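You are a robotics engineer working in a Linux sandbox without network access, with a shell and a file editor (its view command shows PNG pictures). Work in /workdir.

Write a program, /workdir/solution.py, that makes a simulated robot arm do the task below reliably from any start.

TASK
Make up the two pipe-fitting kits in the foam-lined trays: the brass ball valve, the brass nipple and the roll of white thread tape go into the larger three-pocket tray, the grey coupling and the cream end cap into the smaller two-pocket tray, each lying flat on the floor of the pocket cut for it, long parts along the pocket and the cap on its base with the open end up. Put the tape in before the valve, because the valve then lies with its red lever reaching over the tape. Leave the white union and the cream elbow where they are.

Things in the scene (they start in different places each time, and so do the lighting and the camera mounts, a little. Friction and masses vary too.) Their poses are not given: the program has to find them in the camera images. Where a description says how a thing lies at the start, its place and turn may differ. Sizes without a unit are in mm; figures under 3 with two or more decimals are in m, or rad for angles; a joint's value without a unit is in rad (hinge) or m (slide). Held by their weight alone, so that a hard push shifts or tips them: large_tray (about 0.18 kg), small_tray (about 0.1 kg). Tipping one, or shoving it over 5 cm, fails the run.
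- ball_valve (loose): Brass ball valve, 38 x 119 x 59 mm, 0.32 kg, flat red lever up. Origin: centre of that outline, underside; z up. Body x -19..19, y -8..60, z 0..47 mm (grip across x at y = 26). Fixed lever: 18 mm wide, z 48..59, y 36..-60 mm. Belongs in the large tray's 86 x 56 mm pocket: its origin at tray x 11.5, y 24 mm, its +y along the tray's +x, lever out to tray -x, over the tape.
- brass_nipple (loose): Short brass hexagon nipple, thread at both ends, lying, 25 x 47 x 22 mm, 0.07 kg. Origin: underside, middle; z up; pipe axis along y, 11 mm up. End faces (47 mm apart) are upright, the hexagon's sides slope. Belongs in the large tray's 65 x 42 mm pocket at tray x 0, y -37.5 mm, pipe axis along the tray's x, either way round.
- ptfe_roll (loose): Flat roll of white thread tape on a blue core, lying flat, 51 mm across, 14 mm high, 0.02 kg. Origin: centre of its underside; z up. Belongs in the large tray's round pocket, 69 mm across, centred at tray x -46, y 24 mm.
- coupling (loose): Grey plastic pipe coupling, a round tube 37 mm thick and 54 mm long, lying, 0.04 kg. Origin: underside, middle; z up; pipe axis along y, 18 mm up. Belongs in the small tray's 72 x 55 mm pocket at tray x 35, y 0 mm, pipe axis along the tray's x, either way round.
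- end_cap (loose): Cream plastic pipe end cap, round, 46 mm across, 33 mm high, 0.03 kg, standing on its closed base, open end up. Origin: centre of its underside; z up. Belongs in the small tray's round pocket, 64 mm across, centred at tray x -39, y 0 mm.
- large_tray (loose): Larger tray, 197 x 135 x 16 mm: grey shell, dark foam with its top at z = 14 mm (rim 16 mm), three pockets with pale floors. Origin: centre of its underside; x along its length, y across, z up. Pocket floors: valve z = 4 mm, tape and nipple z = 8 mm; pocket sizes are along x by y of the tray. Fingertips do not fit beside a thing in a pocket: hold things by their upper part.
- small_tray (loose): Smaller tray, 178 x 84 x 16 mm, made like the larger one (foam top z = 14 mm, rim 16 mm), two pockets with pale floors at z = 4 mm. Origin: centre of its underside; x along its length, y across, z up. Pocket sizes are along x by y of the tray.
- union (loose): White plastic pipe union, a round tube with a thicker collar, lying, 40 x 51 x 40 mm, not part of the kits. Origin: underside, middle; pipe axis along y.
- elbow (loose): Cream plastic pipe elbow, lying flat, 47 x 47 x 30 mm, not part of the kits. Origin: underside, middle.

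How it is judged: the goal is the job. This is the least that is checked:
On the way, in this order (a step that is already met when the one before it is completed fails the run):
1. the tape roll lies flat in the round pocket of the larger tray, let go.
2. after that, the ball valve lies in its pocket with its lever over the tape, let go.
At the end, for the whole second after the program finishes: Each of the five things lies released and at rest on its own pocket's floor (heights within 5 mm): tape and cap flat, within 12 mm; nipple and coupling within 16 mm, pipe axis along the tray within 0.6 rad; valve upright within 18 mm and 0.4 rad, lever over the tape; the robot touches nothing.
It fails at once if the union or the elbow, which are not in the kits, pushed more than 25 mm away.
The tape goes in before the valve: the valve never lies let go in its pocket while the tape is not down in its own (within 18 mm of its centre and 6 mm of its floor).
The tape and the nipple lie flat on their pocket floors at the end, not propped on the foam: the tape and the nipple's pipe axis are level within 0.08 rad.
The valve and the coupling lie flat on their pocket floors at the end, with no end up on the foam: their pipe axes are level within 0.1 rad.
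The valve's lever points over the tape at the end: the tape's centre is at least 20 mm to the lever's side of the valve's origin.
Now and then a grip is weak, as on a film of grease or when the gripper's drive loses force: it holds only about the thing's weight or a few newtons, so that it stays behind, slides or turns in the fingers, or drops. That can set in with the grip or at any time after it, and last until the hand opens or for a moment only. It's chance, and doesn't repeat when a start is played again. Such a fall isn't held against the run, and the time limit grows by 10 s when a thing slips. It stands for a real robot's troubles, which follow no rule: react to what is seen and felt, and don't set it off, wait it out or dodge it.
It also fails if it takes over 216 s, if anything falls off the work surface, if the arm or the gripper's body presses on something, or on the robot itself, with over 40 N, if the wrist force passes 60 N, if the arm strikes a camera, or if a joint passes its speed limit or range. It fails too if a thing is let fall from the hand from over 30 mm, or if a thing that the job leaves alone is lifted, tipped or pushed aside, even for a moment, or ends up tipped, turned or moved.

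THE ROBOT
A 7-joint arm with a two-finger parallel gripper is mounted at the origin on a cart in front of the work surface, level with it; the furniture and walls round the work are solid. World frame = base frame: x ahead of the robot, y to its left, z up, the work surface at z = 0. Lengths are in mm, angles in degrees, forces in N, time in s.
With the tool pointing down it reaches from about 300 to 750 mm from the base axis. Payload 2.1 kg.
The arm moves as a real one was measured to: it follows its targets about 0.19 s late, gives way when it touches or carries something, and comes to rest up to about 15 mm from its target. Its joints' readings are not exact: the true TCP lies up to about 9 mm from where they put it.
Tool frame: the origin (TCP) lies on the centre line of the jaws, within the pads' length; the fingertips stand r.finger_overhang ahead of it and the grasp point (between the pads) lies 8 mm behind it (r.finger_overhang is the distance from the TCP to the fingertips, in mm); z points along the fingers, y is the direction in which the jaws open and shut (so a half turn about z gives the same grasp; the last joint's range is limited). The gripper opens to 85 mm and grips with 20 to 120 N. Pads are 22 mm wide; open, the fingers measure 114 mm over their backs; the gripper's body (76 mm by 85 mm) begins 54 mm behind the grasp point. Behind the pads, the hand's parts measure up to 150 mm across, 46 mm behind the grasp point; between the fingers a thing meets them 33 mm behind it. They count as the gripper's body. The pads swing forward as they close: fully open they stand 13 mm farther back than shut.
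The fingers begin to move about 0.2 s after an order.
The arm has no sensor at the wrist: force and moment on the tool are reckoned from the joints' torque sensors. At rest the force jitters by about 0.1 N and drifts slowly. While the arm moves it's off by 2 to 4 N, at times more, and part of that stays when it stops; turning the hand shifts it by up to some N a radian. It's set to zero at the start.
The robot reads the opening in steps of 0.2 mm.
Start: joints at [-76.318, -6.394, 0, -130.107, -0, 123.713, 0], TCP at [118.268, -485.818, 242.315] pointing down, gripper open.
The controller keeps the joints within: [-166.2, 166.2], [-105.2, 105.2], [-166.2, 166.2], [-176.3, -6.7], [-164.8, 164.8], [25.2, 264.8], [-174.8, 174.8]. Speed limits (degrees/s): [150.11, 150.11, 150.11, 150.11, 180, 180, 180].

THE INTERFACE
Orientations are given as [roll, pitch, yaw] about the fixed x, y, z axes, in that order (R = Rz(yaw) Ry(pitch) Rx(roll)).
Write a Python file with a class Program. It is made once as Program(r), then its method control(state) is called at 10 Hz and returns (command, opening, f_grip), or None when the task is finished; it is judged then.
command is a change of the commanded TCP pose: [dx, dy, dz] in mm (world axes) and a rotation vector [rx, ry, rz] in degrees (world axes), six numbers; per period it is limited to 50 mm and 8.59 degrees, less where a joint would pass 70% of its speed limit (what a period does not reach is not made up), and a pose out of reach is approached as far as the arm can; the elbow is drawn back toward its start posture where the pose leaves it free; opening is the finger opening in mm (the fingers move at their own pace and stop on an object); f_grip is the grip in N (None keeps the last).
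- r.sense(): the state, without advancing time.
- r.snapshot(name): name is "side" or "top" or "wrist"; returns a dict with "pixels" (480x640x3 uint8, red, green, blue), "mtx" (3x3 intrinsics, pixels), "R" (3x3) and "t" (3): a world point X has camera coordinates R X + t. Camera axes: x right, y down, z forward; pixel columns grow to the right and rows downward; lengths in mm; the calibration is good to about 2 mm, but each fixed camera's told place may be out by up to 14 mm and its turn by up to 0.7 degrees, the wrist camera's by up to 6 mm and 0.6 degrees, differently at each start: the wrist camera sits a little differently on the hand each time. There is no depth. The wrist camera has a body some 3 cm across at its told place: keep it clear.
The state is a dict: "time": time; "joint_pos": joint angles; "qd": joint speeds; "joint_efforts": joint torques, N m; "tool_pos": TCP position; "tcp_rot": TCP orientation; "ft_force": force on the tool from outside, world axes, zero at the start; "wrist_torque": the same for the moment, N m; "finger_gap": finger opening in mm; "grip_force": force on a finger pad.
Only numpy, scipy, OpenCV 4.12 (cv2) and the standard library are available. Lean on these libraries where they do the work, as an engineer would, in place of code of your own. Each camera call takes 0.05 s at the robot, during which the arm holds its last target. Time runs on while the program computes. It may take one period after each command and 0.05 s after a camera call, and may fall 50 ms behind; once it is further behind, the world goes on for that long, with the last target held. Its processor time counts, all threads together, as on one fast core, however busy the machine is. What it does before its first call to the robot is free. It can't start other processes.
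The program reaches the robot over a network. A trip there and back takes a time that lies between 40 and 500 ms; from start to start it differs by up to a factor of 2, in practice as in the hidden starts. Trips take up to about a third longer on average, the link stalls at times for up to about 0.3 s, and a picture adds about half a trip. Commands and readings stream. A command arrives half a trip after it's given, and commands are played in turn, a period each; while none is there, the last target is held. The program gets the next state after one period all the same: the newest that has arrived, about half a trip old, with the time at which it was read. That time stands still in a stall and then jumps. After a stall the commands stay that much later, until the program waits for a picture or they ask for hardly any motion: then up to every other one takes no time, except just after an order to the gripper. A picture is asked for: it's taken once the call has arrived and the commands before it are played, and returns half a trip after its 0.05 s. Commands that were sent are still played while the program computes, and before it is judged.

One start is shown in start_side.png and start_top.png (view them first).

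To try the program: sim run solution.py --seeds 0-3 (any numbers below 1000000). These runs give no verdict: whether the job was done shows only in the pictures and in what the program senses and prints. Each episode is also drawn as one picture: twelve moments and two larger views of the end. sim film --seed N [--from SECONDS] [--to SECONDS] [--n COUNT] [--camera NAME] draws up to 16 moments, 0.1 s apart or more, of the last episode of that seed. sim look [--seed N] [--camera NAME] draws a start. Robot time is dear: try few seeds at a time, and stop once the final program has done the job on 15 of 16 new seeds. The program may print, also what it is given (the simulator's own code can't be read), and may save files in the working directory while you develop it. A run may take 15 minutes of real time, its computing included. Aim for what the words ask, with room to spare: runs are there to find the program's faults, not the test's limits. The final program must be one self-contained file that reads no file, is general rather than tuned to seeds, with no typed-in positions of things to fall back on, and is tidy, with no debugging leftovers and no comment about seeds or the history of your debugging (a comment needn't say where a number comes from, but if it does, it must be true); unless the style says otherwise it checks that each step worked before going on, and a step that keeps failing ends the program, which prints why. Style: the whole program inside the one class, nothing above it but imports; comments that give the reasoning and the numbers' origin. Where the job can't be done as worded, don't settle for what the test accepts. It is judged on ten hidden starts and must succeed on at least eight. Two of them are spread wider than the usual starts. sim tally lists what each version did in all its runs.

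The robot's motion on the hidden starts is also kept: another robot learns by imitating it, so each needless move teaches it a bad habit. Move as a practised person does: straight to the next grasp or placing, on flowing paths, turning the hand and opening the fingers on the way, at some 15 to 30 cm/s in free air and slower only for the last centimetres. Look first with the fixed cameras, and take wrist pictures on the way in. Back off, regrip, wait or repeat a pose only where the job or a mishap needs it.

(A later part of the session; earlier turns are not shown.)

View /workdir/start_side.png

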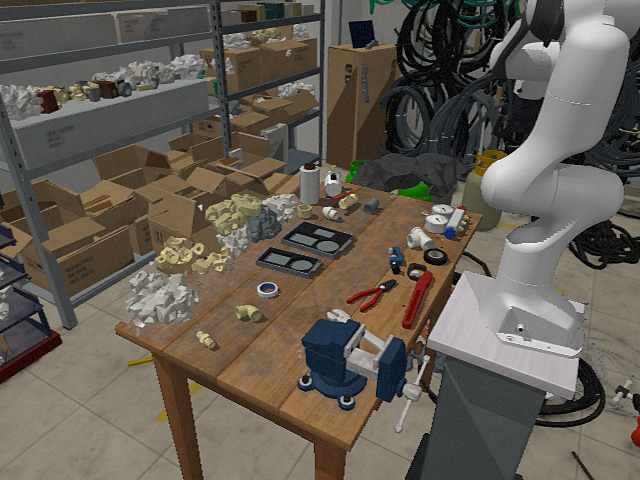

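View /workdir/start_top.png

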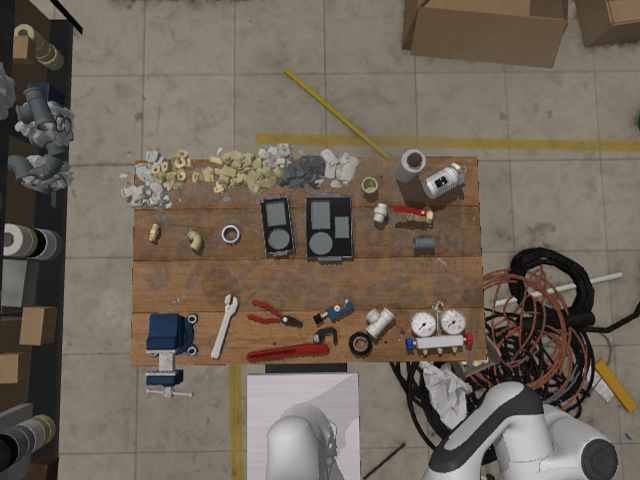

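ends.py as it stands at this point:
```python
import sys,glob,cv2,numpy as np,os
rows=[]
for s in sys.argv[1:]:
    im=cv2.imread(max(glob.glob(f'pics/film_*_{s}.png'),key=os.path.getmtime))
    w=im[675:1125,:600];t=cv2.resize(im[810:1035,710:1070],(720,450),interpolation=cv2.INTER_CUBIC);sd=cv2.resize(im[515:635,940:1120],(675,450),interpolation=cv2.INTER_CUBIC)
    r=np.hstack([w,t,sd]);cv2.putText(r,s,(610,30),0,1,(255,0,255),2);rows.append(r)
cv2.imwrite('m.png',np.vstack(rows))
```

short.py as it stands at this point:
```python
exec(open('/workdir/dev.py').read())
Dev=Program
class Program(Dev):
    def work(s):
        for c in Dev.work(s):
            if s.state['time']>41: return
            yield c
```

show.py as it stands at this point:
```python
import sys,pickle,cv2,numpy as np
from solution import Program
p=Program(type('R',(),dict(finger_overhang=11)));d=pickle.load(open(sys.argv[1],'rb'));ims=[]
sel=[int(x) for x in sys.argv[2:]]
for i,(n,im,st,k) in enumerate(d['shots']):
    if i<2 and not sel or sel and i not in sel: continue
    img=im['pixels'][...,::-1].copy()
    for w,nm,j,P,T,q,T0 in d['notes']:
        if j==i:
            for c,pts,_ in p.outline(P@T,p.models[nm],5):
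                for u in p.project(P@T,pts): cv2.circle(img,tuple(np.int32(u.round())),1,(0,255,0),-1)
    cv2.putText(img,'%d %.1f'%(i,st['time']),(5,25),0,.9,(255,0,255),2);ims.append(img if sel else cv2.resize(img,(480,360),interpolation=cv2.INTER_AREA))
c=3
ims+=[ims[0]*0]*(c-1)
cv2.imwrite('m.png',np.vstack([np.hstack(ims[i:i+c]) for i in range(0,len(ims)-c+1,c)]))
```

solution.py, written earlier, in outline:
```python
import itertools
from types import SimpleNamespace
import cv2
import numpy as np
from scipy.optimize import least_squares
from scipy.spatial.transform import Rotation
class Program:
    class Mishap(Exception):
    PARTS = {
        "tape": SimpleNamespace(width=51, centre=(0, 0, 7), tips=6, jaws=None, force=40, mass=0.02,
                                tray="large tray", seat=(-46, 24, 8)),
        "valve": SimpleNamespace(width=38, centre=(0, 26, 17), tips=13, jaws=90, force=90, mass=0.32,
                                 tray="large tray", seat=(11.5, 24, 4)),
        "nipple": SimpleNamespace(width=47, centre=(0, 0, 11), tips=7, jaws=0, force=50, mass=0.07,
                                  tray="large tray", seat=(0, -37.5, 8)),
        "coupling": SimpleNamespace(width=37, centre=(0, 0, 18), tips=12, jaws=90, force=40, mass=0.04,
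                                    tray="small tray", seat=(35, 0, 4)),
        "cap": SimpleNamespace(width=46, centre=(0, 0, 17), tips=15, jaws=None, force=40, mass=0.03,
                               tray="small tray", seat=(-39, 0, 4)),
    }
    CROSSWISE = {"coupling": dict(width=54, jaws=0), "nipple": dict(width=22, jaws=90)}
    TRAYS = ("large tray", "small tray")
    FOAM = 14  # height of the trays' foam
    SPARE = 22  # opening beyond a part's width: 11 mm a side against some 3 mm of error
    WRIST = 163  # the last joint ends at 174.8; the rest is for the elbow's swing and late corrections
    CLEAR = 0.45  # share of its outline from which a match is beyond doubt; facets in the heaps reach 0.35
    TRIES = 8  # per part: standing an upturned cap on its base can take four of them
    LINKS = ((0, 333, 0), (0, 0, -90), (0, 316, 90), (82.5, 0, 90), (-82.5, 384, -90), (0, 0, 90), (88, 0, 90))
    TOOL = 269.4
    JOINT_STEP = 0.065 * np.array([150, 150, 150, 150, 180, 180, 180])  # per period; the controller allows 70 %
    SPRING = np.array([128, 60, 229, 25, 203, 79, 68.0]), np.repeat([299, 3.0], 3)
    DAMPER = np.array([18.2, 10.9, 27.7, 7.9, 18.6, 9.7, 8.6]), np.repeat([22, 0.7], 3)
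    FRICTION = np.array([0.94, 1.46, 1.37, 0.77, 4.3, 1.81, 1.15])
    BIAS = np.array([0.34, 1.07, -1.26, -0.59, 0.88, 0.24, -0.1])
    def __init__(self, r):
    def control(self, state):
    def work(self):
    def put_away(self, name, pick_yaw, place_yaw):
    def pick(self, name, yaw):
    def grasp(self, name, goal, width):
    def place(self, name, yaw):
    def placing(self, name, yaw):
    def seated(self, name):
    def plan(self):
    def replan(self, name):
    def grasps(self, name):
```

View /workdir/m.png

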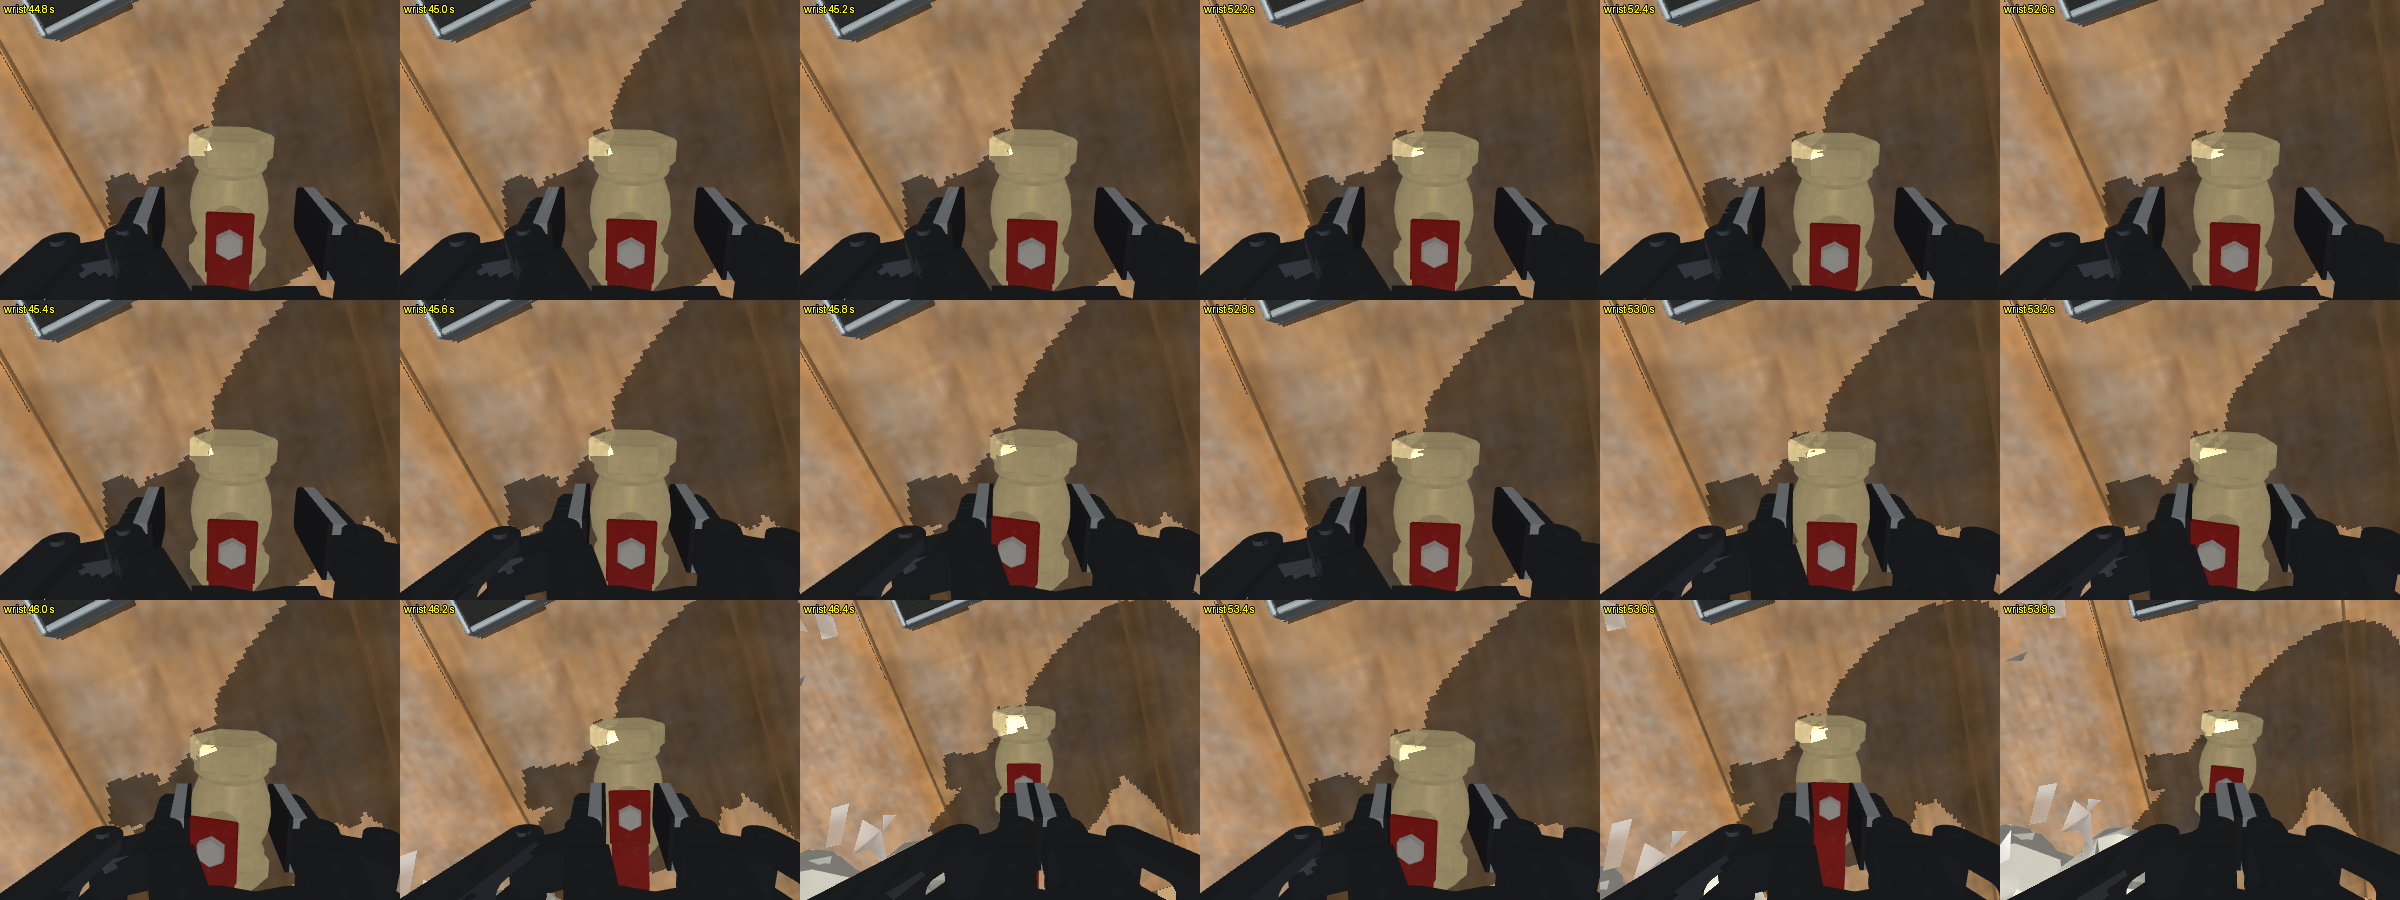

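```bash
cd /workdir && sim run dev.py --seeds 404 2>&1 | grep -i "valve\|ran\|peaks\|kits"; python3 - <<'E'
import pickle,numpy as np,sys,glob,os
from solution import Program
p=Program(type('R',(),dict(finger_overhang=11)))
np.set_printoptions(precision=1,suppress=True,linewidth=220,floatmode='fixed')
print(p.overhang(38),p.overhang(60))
for f in sorted(glob.glob('d/run*.pkl'),key=os.path.getmtime)[-20:]:
    d=pickle.load(open(f,'rb'));L=d['log']
    k=[i for i,l in enumerate(L) if l[6]=='valve']
    if not k: continue
    k=k[0];z0=L[k-1][2][2]
    j=next(i for i in range(k-6,len(L)) if L[i][0]['grip_force']>5)
    h=[n for n in d['notes'] if n[0]=='hold' and n[1]=='valve'][-1]
    print(f[-9:-4],'z-goal',np.array([L[i][0]['tool_pos'][2]-z0 for i in range(j-2,j+4)]),'Fz',np.array([L[i][0]['ft_force'][2] for i in range(j-2,j+5)]),'gap',np.array([L[i][0]['finger_gap'] for i in (j,j+1,j+3,j+12)]),'centre in hand',p.centre('valve',h[4]),'roll %.1f'%p.twist(h[6],h[4])[3])
E
```

```text
seed 404: ran (53.26 s, 1.01 s of it while the program computed)
  peaks (forces smoothed over 0.04 s; joint_speed as a share of its limit): {'wrist_N': 14.88, 'joint_speed': 0.54}
    [('coupling', -87, -1), ('cap', 0, 0), ('tape', 15, 15), ('nipple', 43, 92), ('valve', 67, 182)] unsure set()
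    43.1 #14 find valve [578.8 364.6  -1.7] d [ 1.9 -0.  -0.   0.   0.   0.8] q 0.79
    48.3 #15 hold valve [27.   1.1 20.5] d [ 0.9  1.1 -2.2 -1.6  1.6  0.7] q 0.57
    50.9 #16 seat valve [532.2 196.5   3.6] d [-2.2  0.4  1.2  0.1  0.7  0.7] q 0.65
    Both kits are made up.
9.740448542479305 5.909126362760038
99760 z-goal [-0.6 -0.6  0.6  0.2  0.1  0.3] Fz [ 1.6  1.0 -2.9 -0.5  1.6 -3.5 -5.8] gap [33.7 33.7 33.7 33.7] centre in hand [ 0.3 -0.0  5.7] roll 1.0
99790 z-goal [-1.0 -1.0  0.3 -0.2  0.1  0.4] Fz [-0.2 -0.1 -3.7 -0.9 -3.5 -2.9 -4.6] gap [33.9 33.9 33.7 33.7] centre in hand [-2.0 -0.0  7.8] roll -0.7
09899 z-goal [0.3 0.3 1.8 1.4 1.0 1.2] Fz [ 1.4  1.3 -1.6 -2.0  2.0 -1.4 -3.2] gap [33.7 33.7 33.7 33.7] centre in hand [1.8 0.5 9.7] roll -2.4
10106 z-goal [-0.4 -0.3  0.7  0.4  0.4  0.7] Fz [-0.3  0.1 -2.7  0.2  0.3 -4.2 -5.4] gap [33.7 33.7 33.7 33.7] centre in hand [-1.3 -0.0  6.1] roll 0.0
10285 z-goal [-0.5 -0.5  0.8  0.5  0.4  0.5] Fz [-0.6 -0.7 -2.1  2.7  1.3 -0.8 -3.6] gap [34.8 34.8 34.8 34.8] centre in hand [-1.5 -0.6  6.1] roll 2.0
13245 z-goal [-0.6 -0.8 -0.3  0.5 -0.2 -0.1] Fz [-0.6 -0.5 -1.6 -3.2  0.4 -2.7 -4.8] gap [34.2 33.9 33.9 33.9] centre in hand [-5.2 -0.1  5.3] roll -0.3
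18400 z-goal [-0.4 -0.4  0.2  0.3  0.3  0.4] Fz [ 0.8  0.2 -1.6  4.9  1.7 -2.1 -4.4] gap [33.9 33.7 33.7 33.7] centre in hand [-1.6  0.3  9.3] roll -0.7
22309 z-goal [-0.3 -0.4  0.5  0.3  0.3  0.5] Fz [ 0.9  0.7 -1.6 -0.9  1.8 -3.0 -4.3] gap [33.7 33.7 33.7 33.7] centre in hand [0.9 0.5 8.2] roll -0.5
24082 z-goal [-0.4 -0.5  0.6  0.3  0.3  0.5] Fz [ 1.3  1.3 -1.5  0.5  2.3 -2.3 -4.3] gap [33.7 33.7 33.7 33.7] centre in hand [1.3 0.4 8.6] roll -2.8
36430 z-goal [-0.7 -0.9  0.7  0.6  0.3  1.5] Fz [ 1.4  1.2 -1.2 -3.5 -1.7 -5.3 -6.2] gap [33.7 33.7 33.7 33.7] centre in hand [-3.4  0.3  7.4] roll -0.0
36458 z-goal [-0.6 -0.7  0.6  0.1  0.1  0.3] Fz [-0.7 -0.8 -2.6  1.7 -0.6 -3.9 -5.5] gap [33.9 33.9 33.9 33.9] centre in hand [-3.0 -0.2  5.6] roll 1.9
47240 z-goal [-0.3 -0.3  0.5  0.4  0.4  0.8] Fz [ 1.2  1.3 -1.3  2.3  2.5 -3.4 -5.9] gap [33.7 33.7 33.7 33.7] centre in hand [-1.5  0.5  7.4] roll -0.9
47288 z-goal [-0.2 -0.2  0.8  0.5  0.5  0.8] Fz [ 1.2  2.4 -1.3  2.1  1.9 -2.8 -5.6] gap [33.7 33.7 33.7 33.7] centre in hand [-1.0  0.4  8.3] roll -1.3
56036 z-goal [-0.3 -0.3  0.5  0.4  0.4  0.5] Fz [-0.3 -0.4 -1.7  5.1 -0.4 -1.1 -5.1] gap [33.9 33.9 33.9 33.9] centre in hand [0.7 0.3 4.0] roll -1.6
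```

```bash
cd /workdir && sim run solution.py --seeds 407-410 2>&1 | grep -v drawn; python3 ends.py 407 408 409 410
```

View /workdir/m.png

```text
seed 407: ran (47.02 s, 0.91 s of it while the program computed)
  peaks (forces smoothed over 0.04 s; joint_speed as a share of its limit): {'wrist_N': 11.45, 'joint_speed': 0.52}
  printed:
    Both kits are made up.
seed 408: ran (66.82 s, 1.72 s of it while the program computed)
  peaks (forces smoothed over 0.04 s; joint_speed as a share of its limit): {'wrist_N': 12.0, 'joint_speed': 0.46}
  printed:
    16.1 s, tape: the fingers have lost their hold on it.
    22.8 s, tape: the fingers have lost their hold on it.
    Both kits are made up.
seed 409: ran (53.39 s, 1.18 s of it while the program computed)
  peaks (forces smoothed over 0.04 s; joint_speed as a share of its limit): {'wrist_N': 8.1, 'joint_speed': 0.46}
  printed:
    Both kits are made up.
seed 410: ran (58.66 s, 1.5 s of it while the program computed)
  peaks (forces smoothed over 0.04 s; joint_speed as a share of its limit): {'wrist_N': 13.35, 'joint_speed': 0.49}
  printed:
    Both kits are made up.
4 run
```

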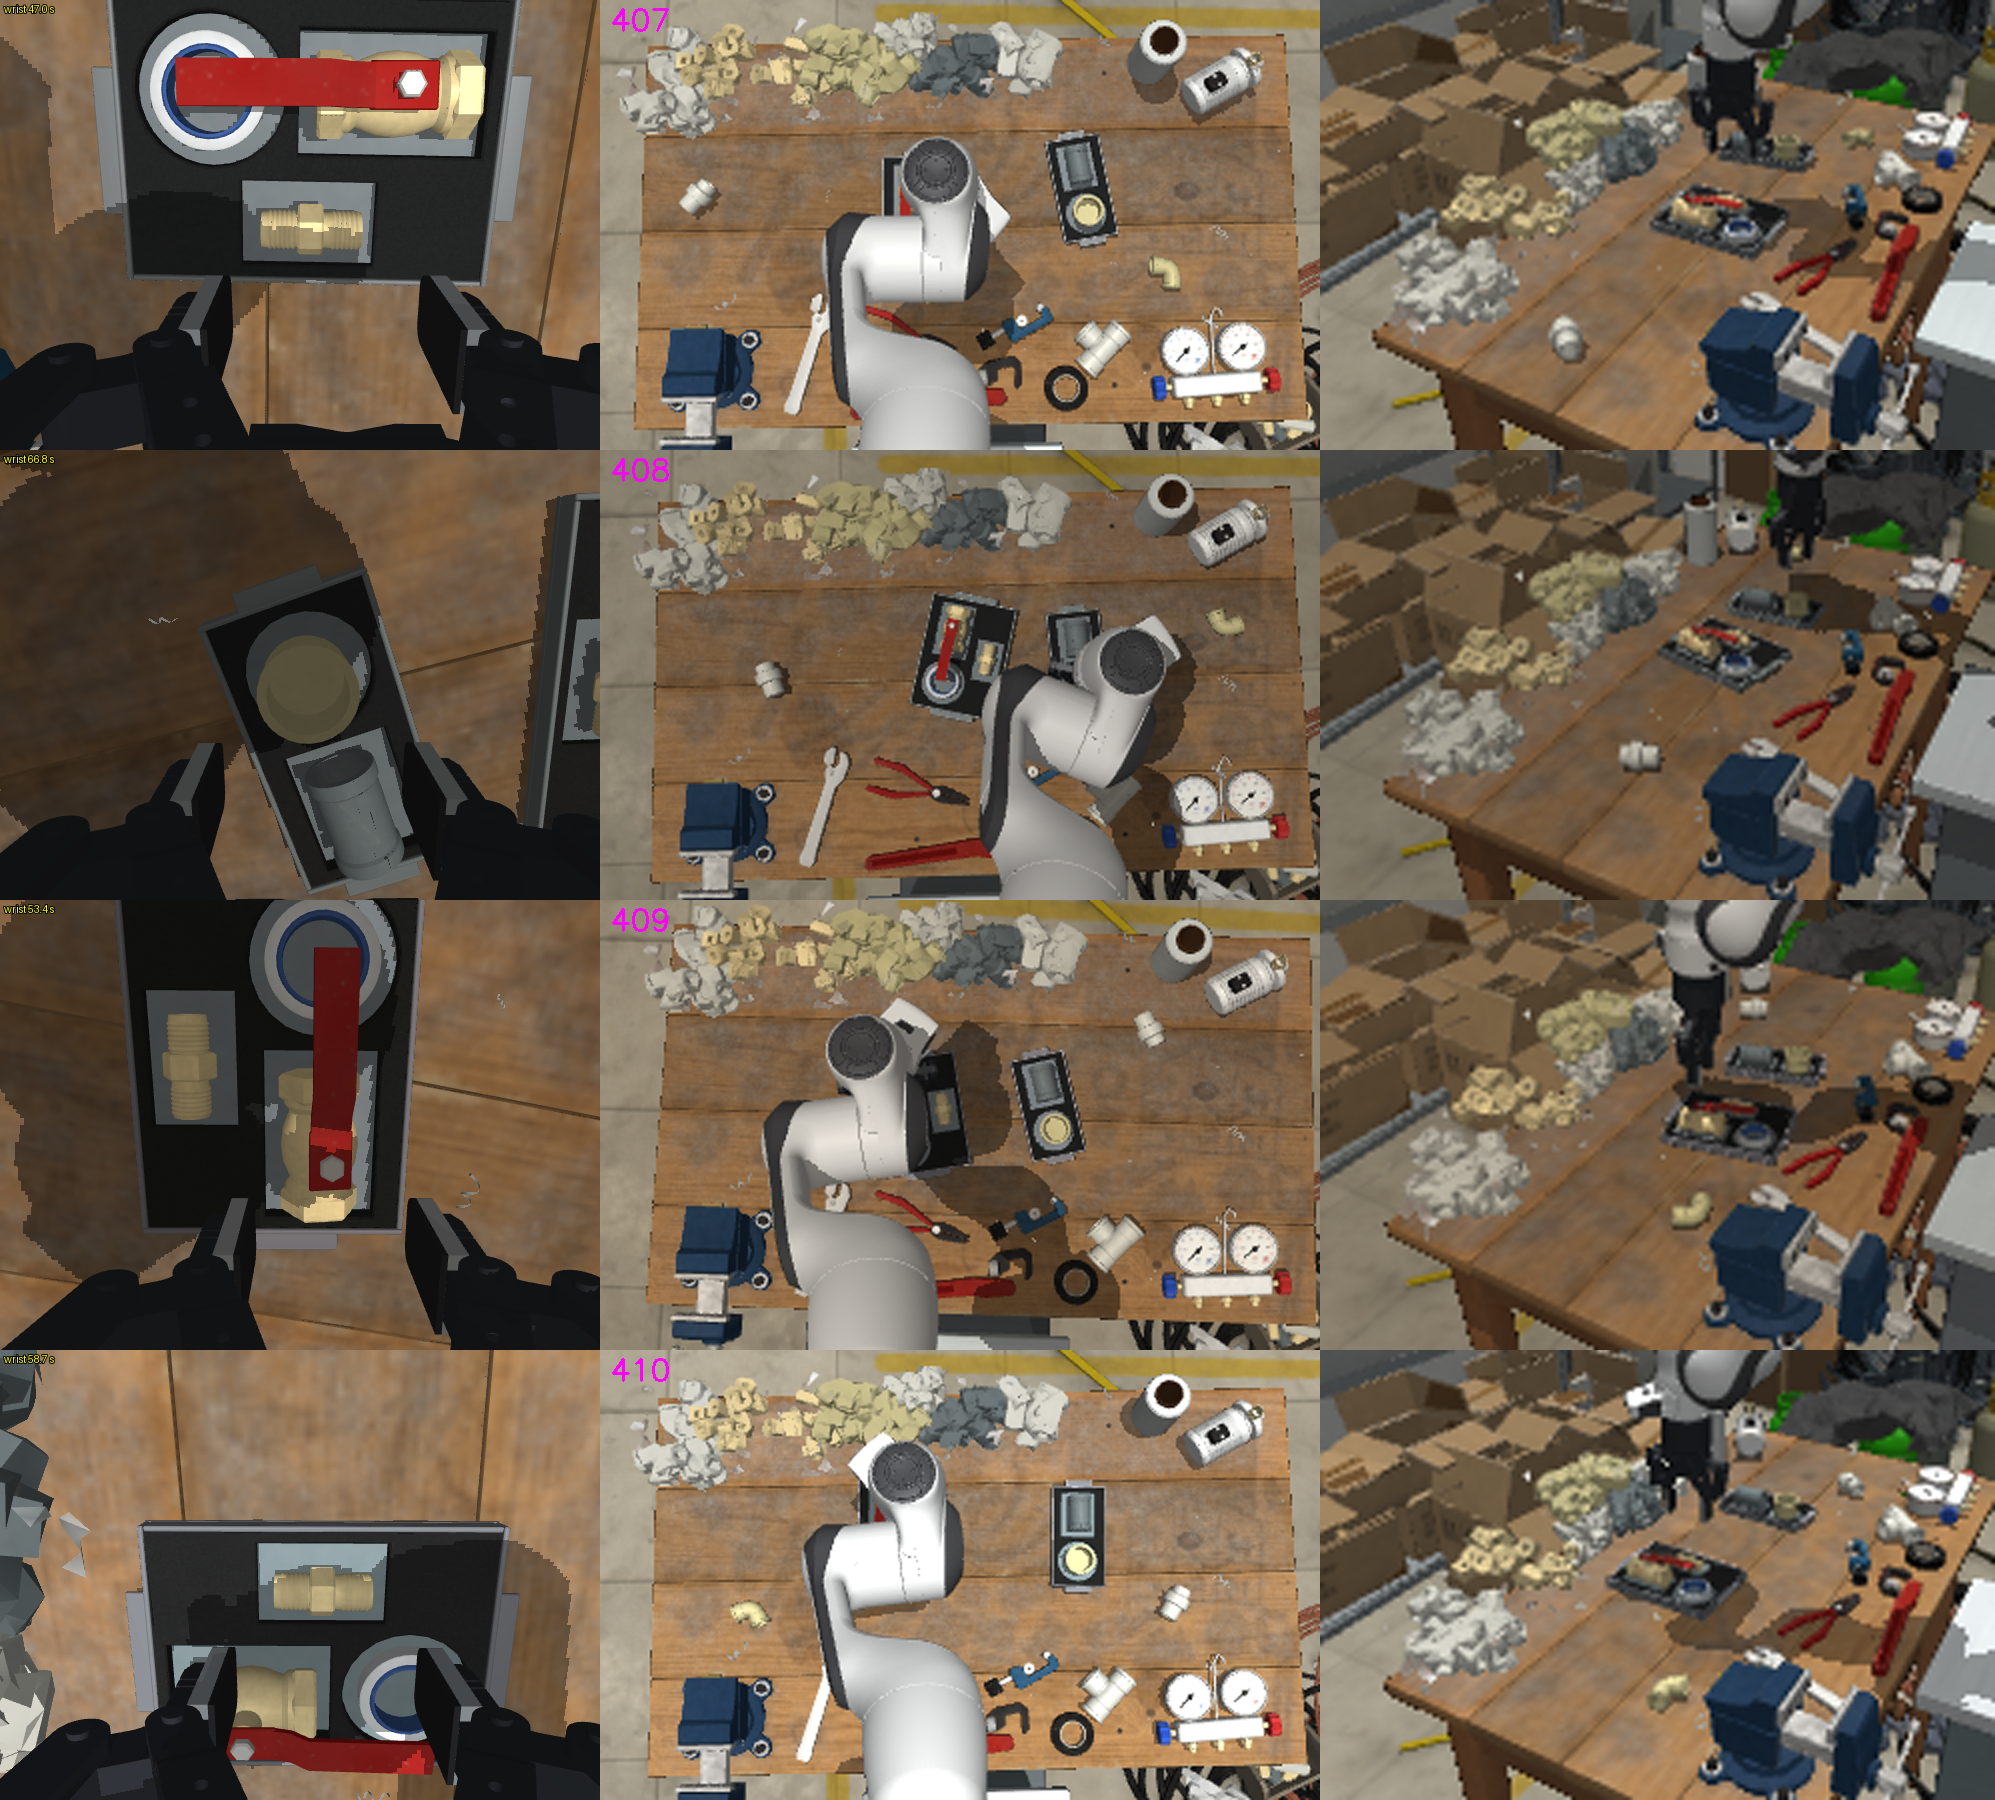

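```bash
cd /workdir && a=$(sim film --seed 408 --from 14.7 --to 16.3 --n 9 --camera wrist | awk '{print $2}'); b=$(sim film --seed 408 --from 21.4 --to 23.0 --n 9 --camera wrist | awk '{print $2}'); python3 -c "
import cv2,numpy as np
cv2.imwrite('m2.png',np.clip(np.hstack([cv2.imread('$a'),cv2.imread('$b')])*1.4,0,255).astype('uint8'))"; sim run solution.py --seeds 411-415 2>&1 | grep -v drawn; python3 ends.py 411 412 413 414 415
```

View /workdir/m2.png

View /workdir/m.png

```text
seed 411: ran (60.18 s, 1.44 s of it while the program computed)
  peaks (forces smoothed over 0.04 s; joint_speed as a share of its limit): {'wrist_N': 14.93, 'joint_speed': 0.42}
  printed:
    7.3 s, nipple: the fingers have lost their hold on it.
    Both kits are made up.
seed 412: ran (53.66 s, 0.85 s of it while the program computed)
  peaks (forces smoothed over 0.04 s; joint_speed as a share of its limit): {'wrist_N': 13.57, 'joint_speed': 0.5}
  printed:
    Both kits are made up.
seed 413: ran (151.59 s, 8.61 s of it while the program computed)
  peaks (forces smoothed over 0.04 s; joint_speed as a share of its limit): {'wrist_N': 6.71, 'joint_speed': 0.54}
  printed:
    45.3 s, valve: the large tray is not where it was expected.
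    59.5 s, valve: the large tray is not where it was expected.
    73.5 s, valve: the large tray is not where it was expected.
    87.6 s, valve: the large tray is not where it was expected.
    101.6 s, valve: the large tray is not where it was expected.
    115.5 s, valve: the large tray is not where it was expected.
    129.4 s, valve: the large tray is not where it was expected.
    143.4 s, valve: the large tray is not where it was expected.
    Stopping: the valve could not be put in its pocket.
seed 414: ran (52.37 s, 1.45 s of it while the program computed)
  peaks (forces smoothed over 0.04 s; joint_speed as a share of its limit): {'wrist_N': 11.56, 'joint_speed': 0.39}
  printed:
    Both kits are made up.
seed 415: ran (56.57 s, 1.18 s of it while the program computed)
  peaks (forces smoothed over 0.04 s; joint_speed as a share of its limit): {'wrist_N': 11.07, 'joint_speed': 0.35}
  printed:
    Both kits are made up.
5 run
```

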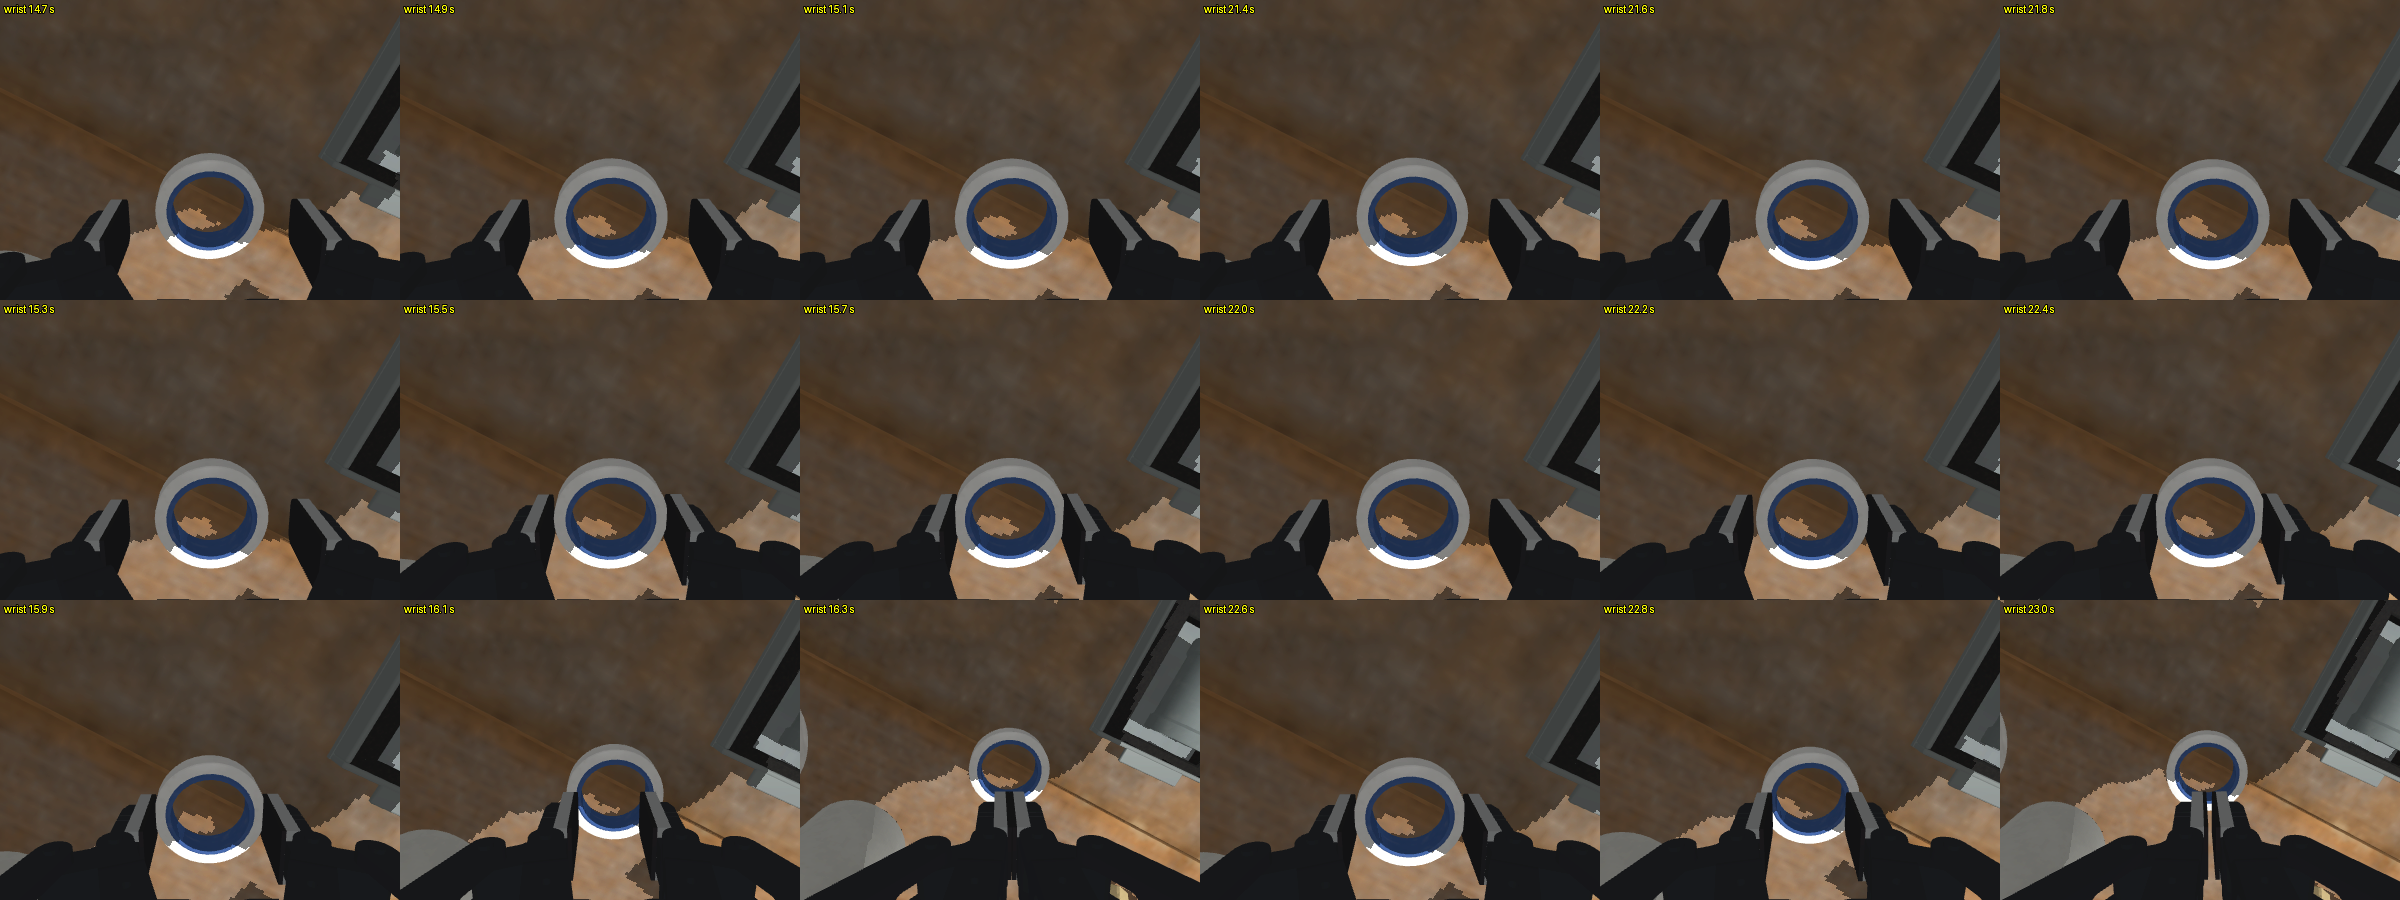

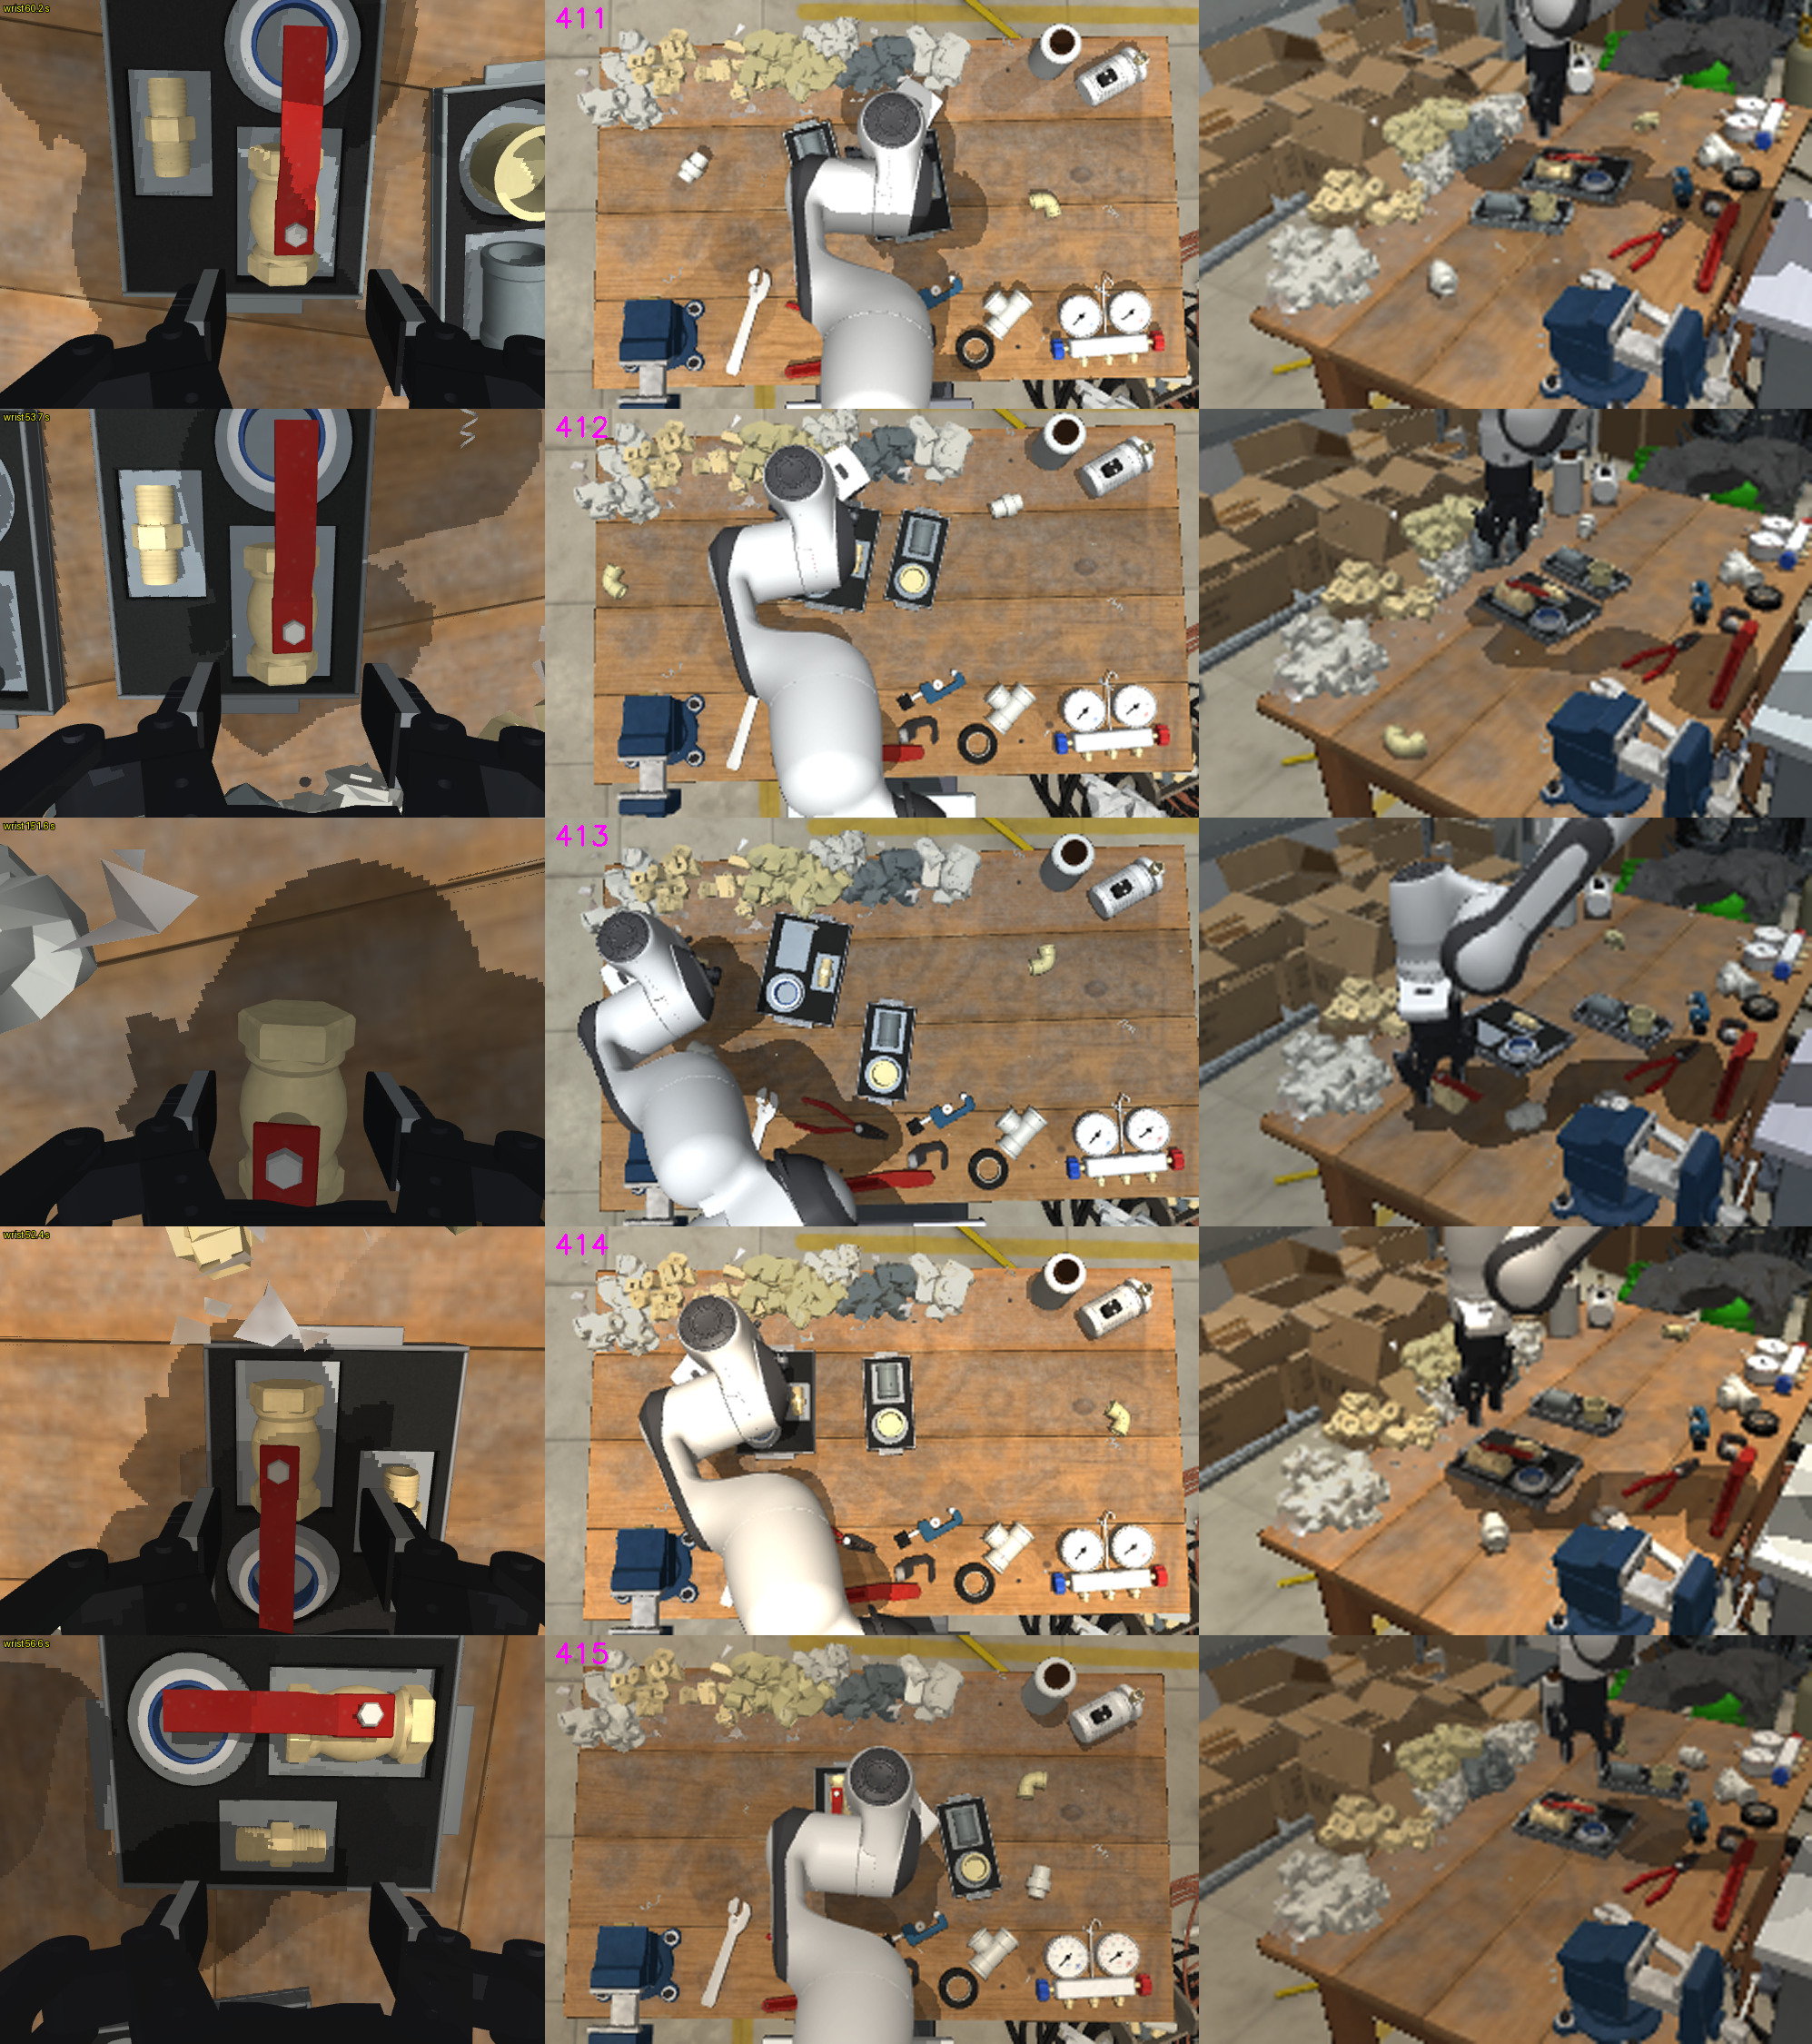

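```bash
cd /workdir && cp solution.py sol_v5.py; sed -i 's/>41/>48/' short.py; sim run short.py --seeds 413 2>&1 | tee o.txt | tail -12; f=$(grep -o 'd/run.*pkl' o.txt); python3 show.py $f 9 12 15
```

View /workdir/m.png

```text
    28.6 #10 seat cap [397.7   0.    3.4] d [-0.3  0.1  0.4 -0.5 -0.4 64.4] q 0.77
    30.9 #11 find coupling [ 430.1 -237.4   -1.2] d [-0.9  0.1 -0.   0.   0.   1.2] q 0.96
    35.3 #12 hold coupling [-1.8  0.3 22.1] d [-2.4  0.4  0.2 -1.2  0.5 -0. ] q 0.72
    35.3 #12 find small tray [436.9  -6.4  -1.4] d [ 0.3 -0.8 -0.3  0.   0.   0. ] q 0.85
    37.4 #13 seat coupling [471.7 -11.4   2.6] d [   0.2   -0.2    0.     0.5   -0.1 -179.2] q 0.52
    39.5 #14 find valve [ 654.  -127.4   -1.5] d [-0.3  0.6 -0.2  0.   0.   1.5] q 0.60
    45.2 #15 hold valve [21.4  1.5 18.3] d [-4.8  1.1 -4.2 -1.9 -0.3  1.1] q 0.45
    45.2 #15 find large tray [543.4 121.   -0.8] d [-39.3 -10.1   0.    0.    0.    0.4] q 0.05
    45.2 s, valve: the large tray is not where it was expected.
    d/run2263744.pkl
seed 413 drawn, picture: /workdir/pics/film_62_413.png
1 run
```

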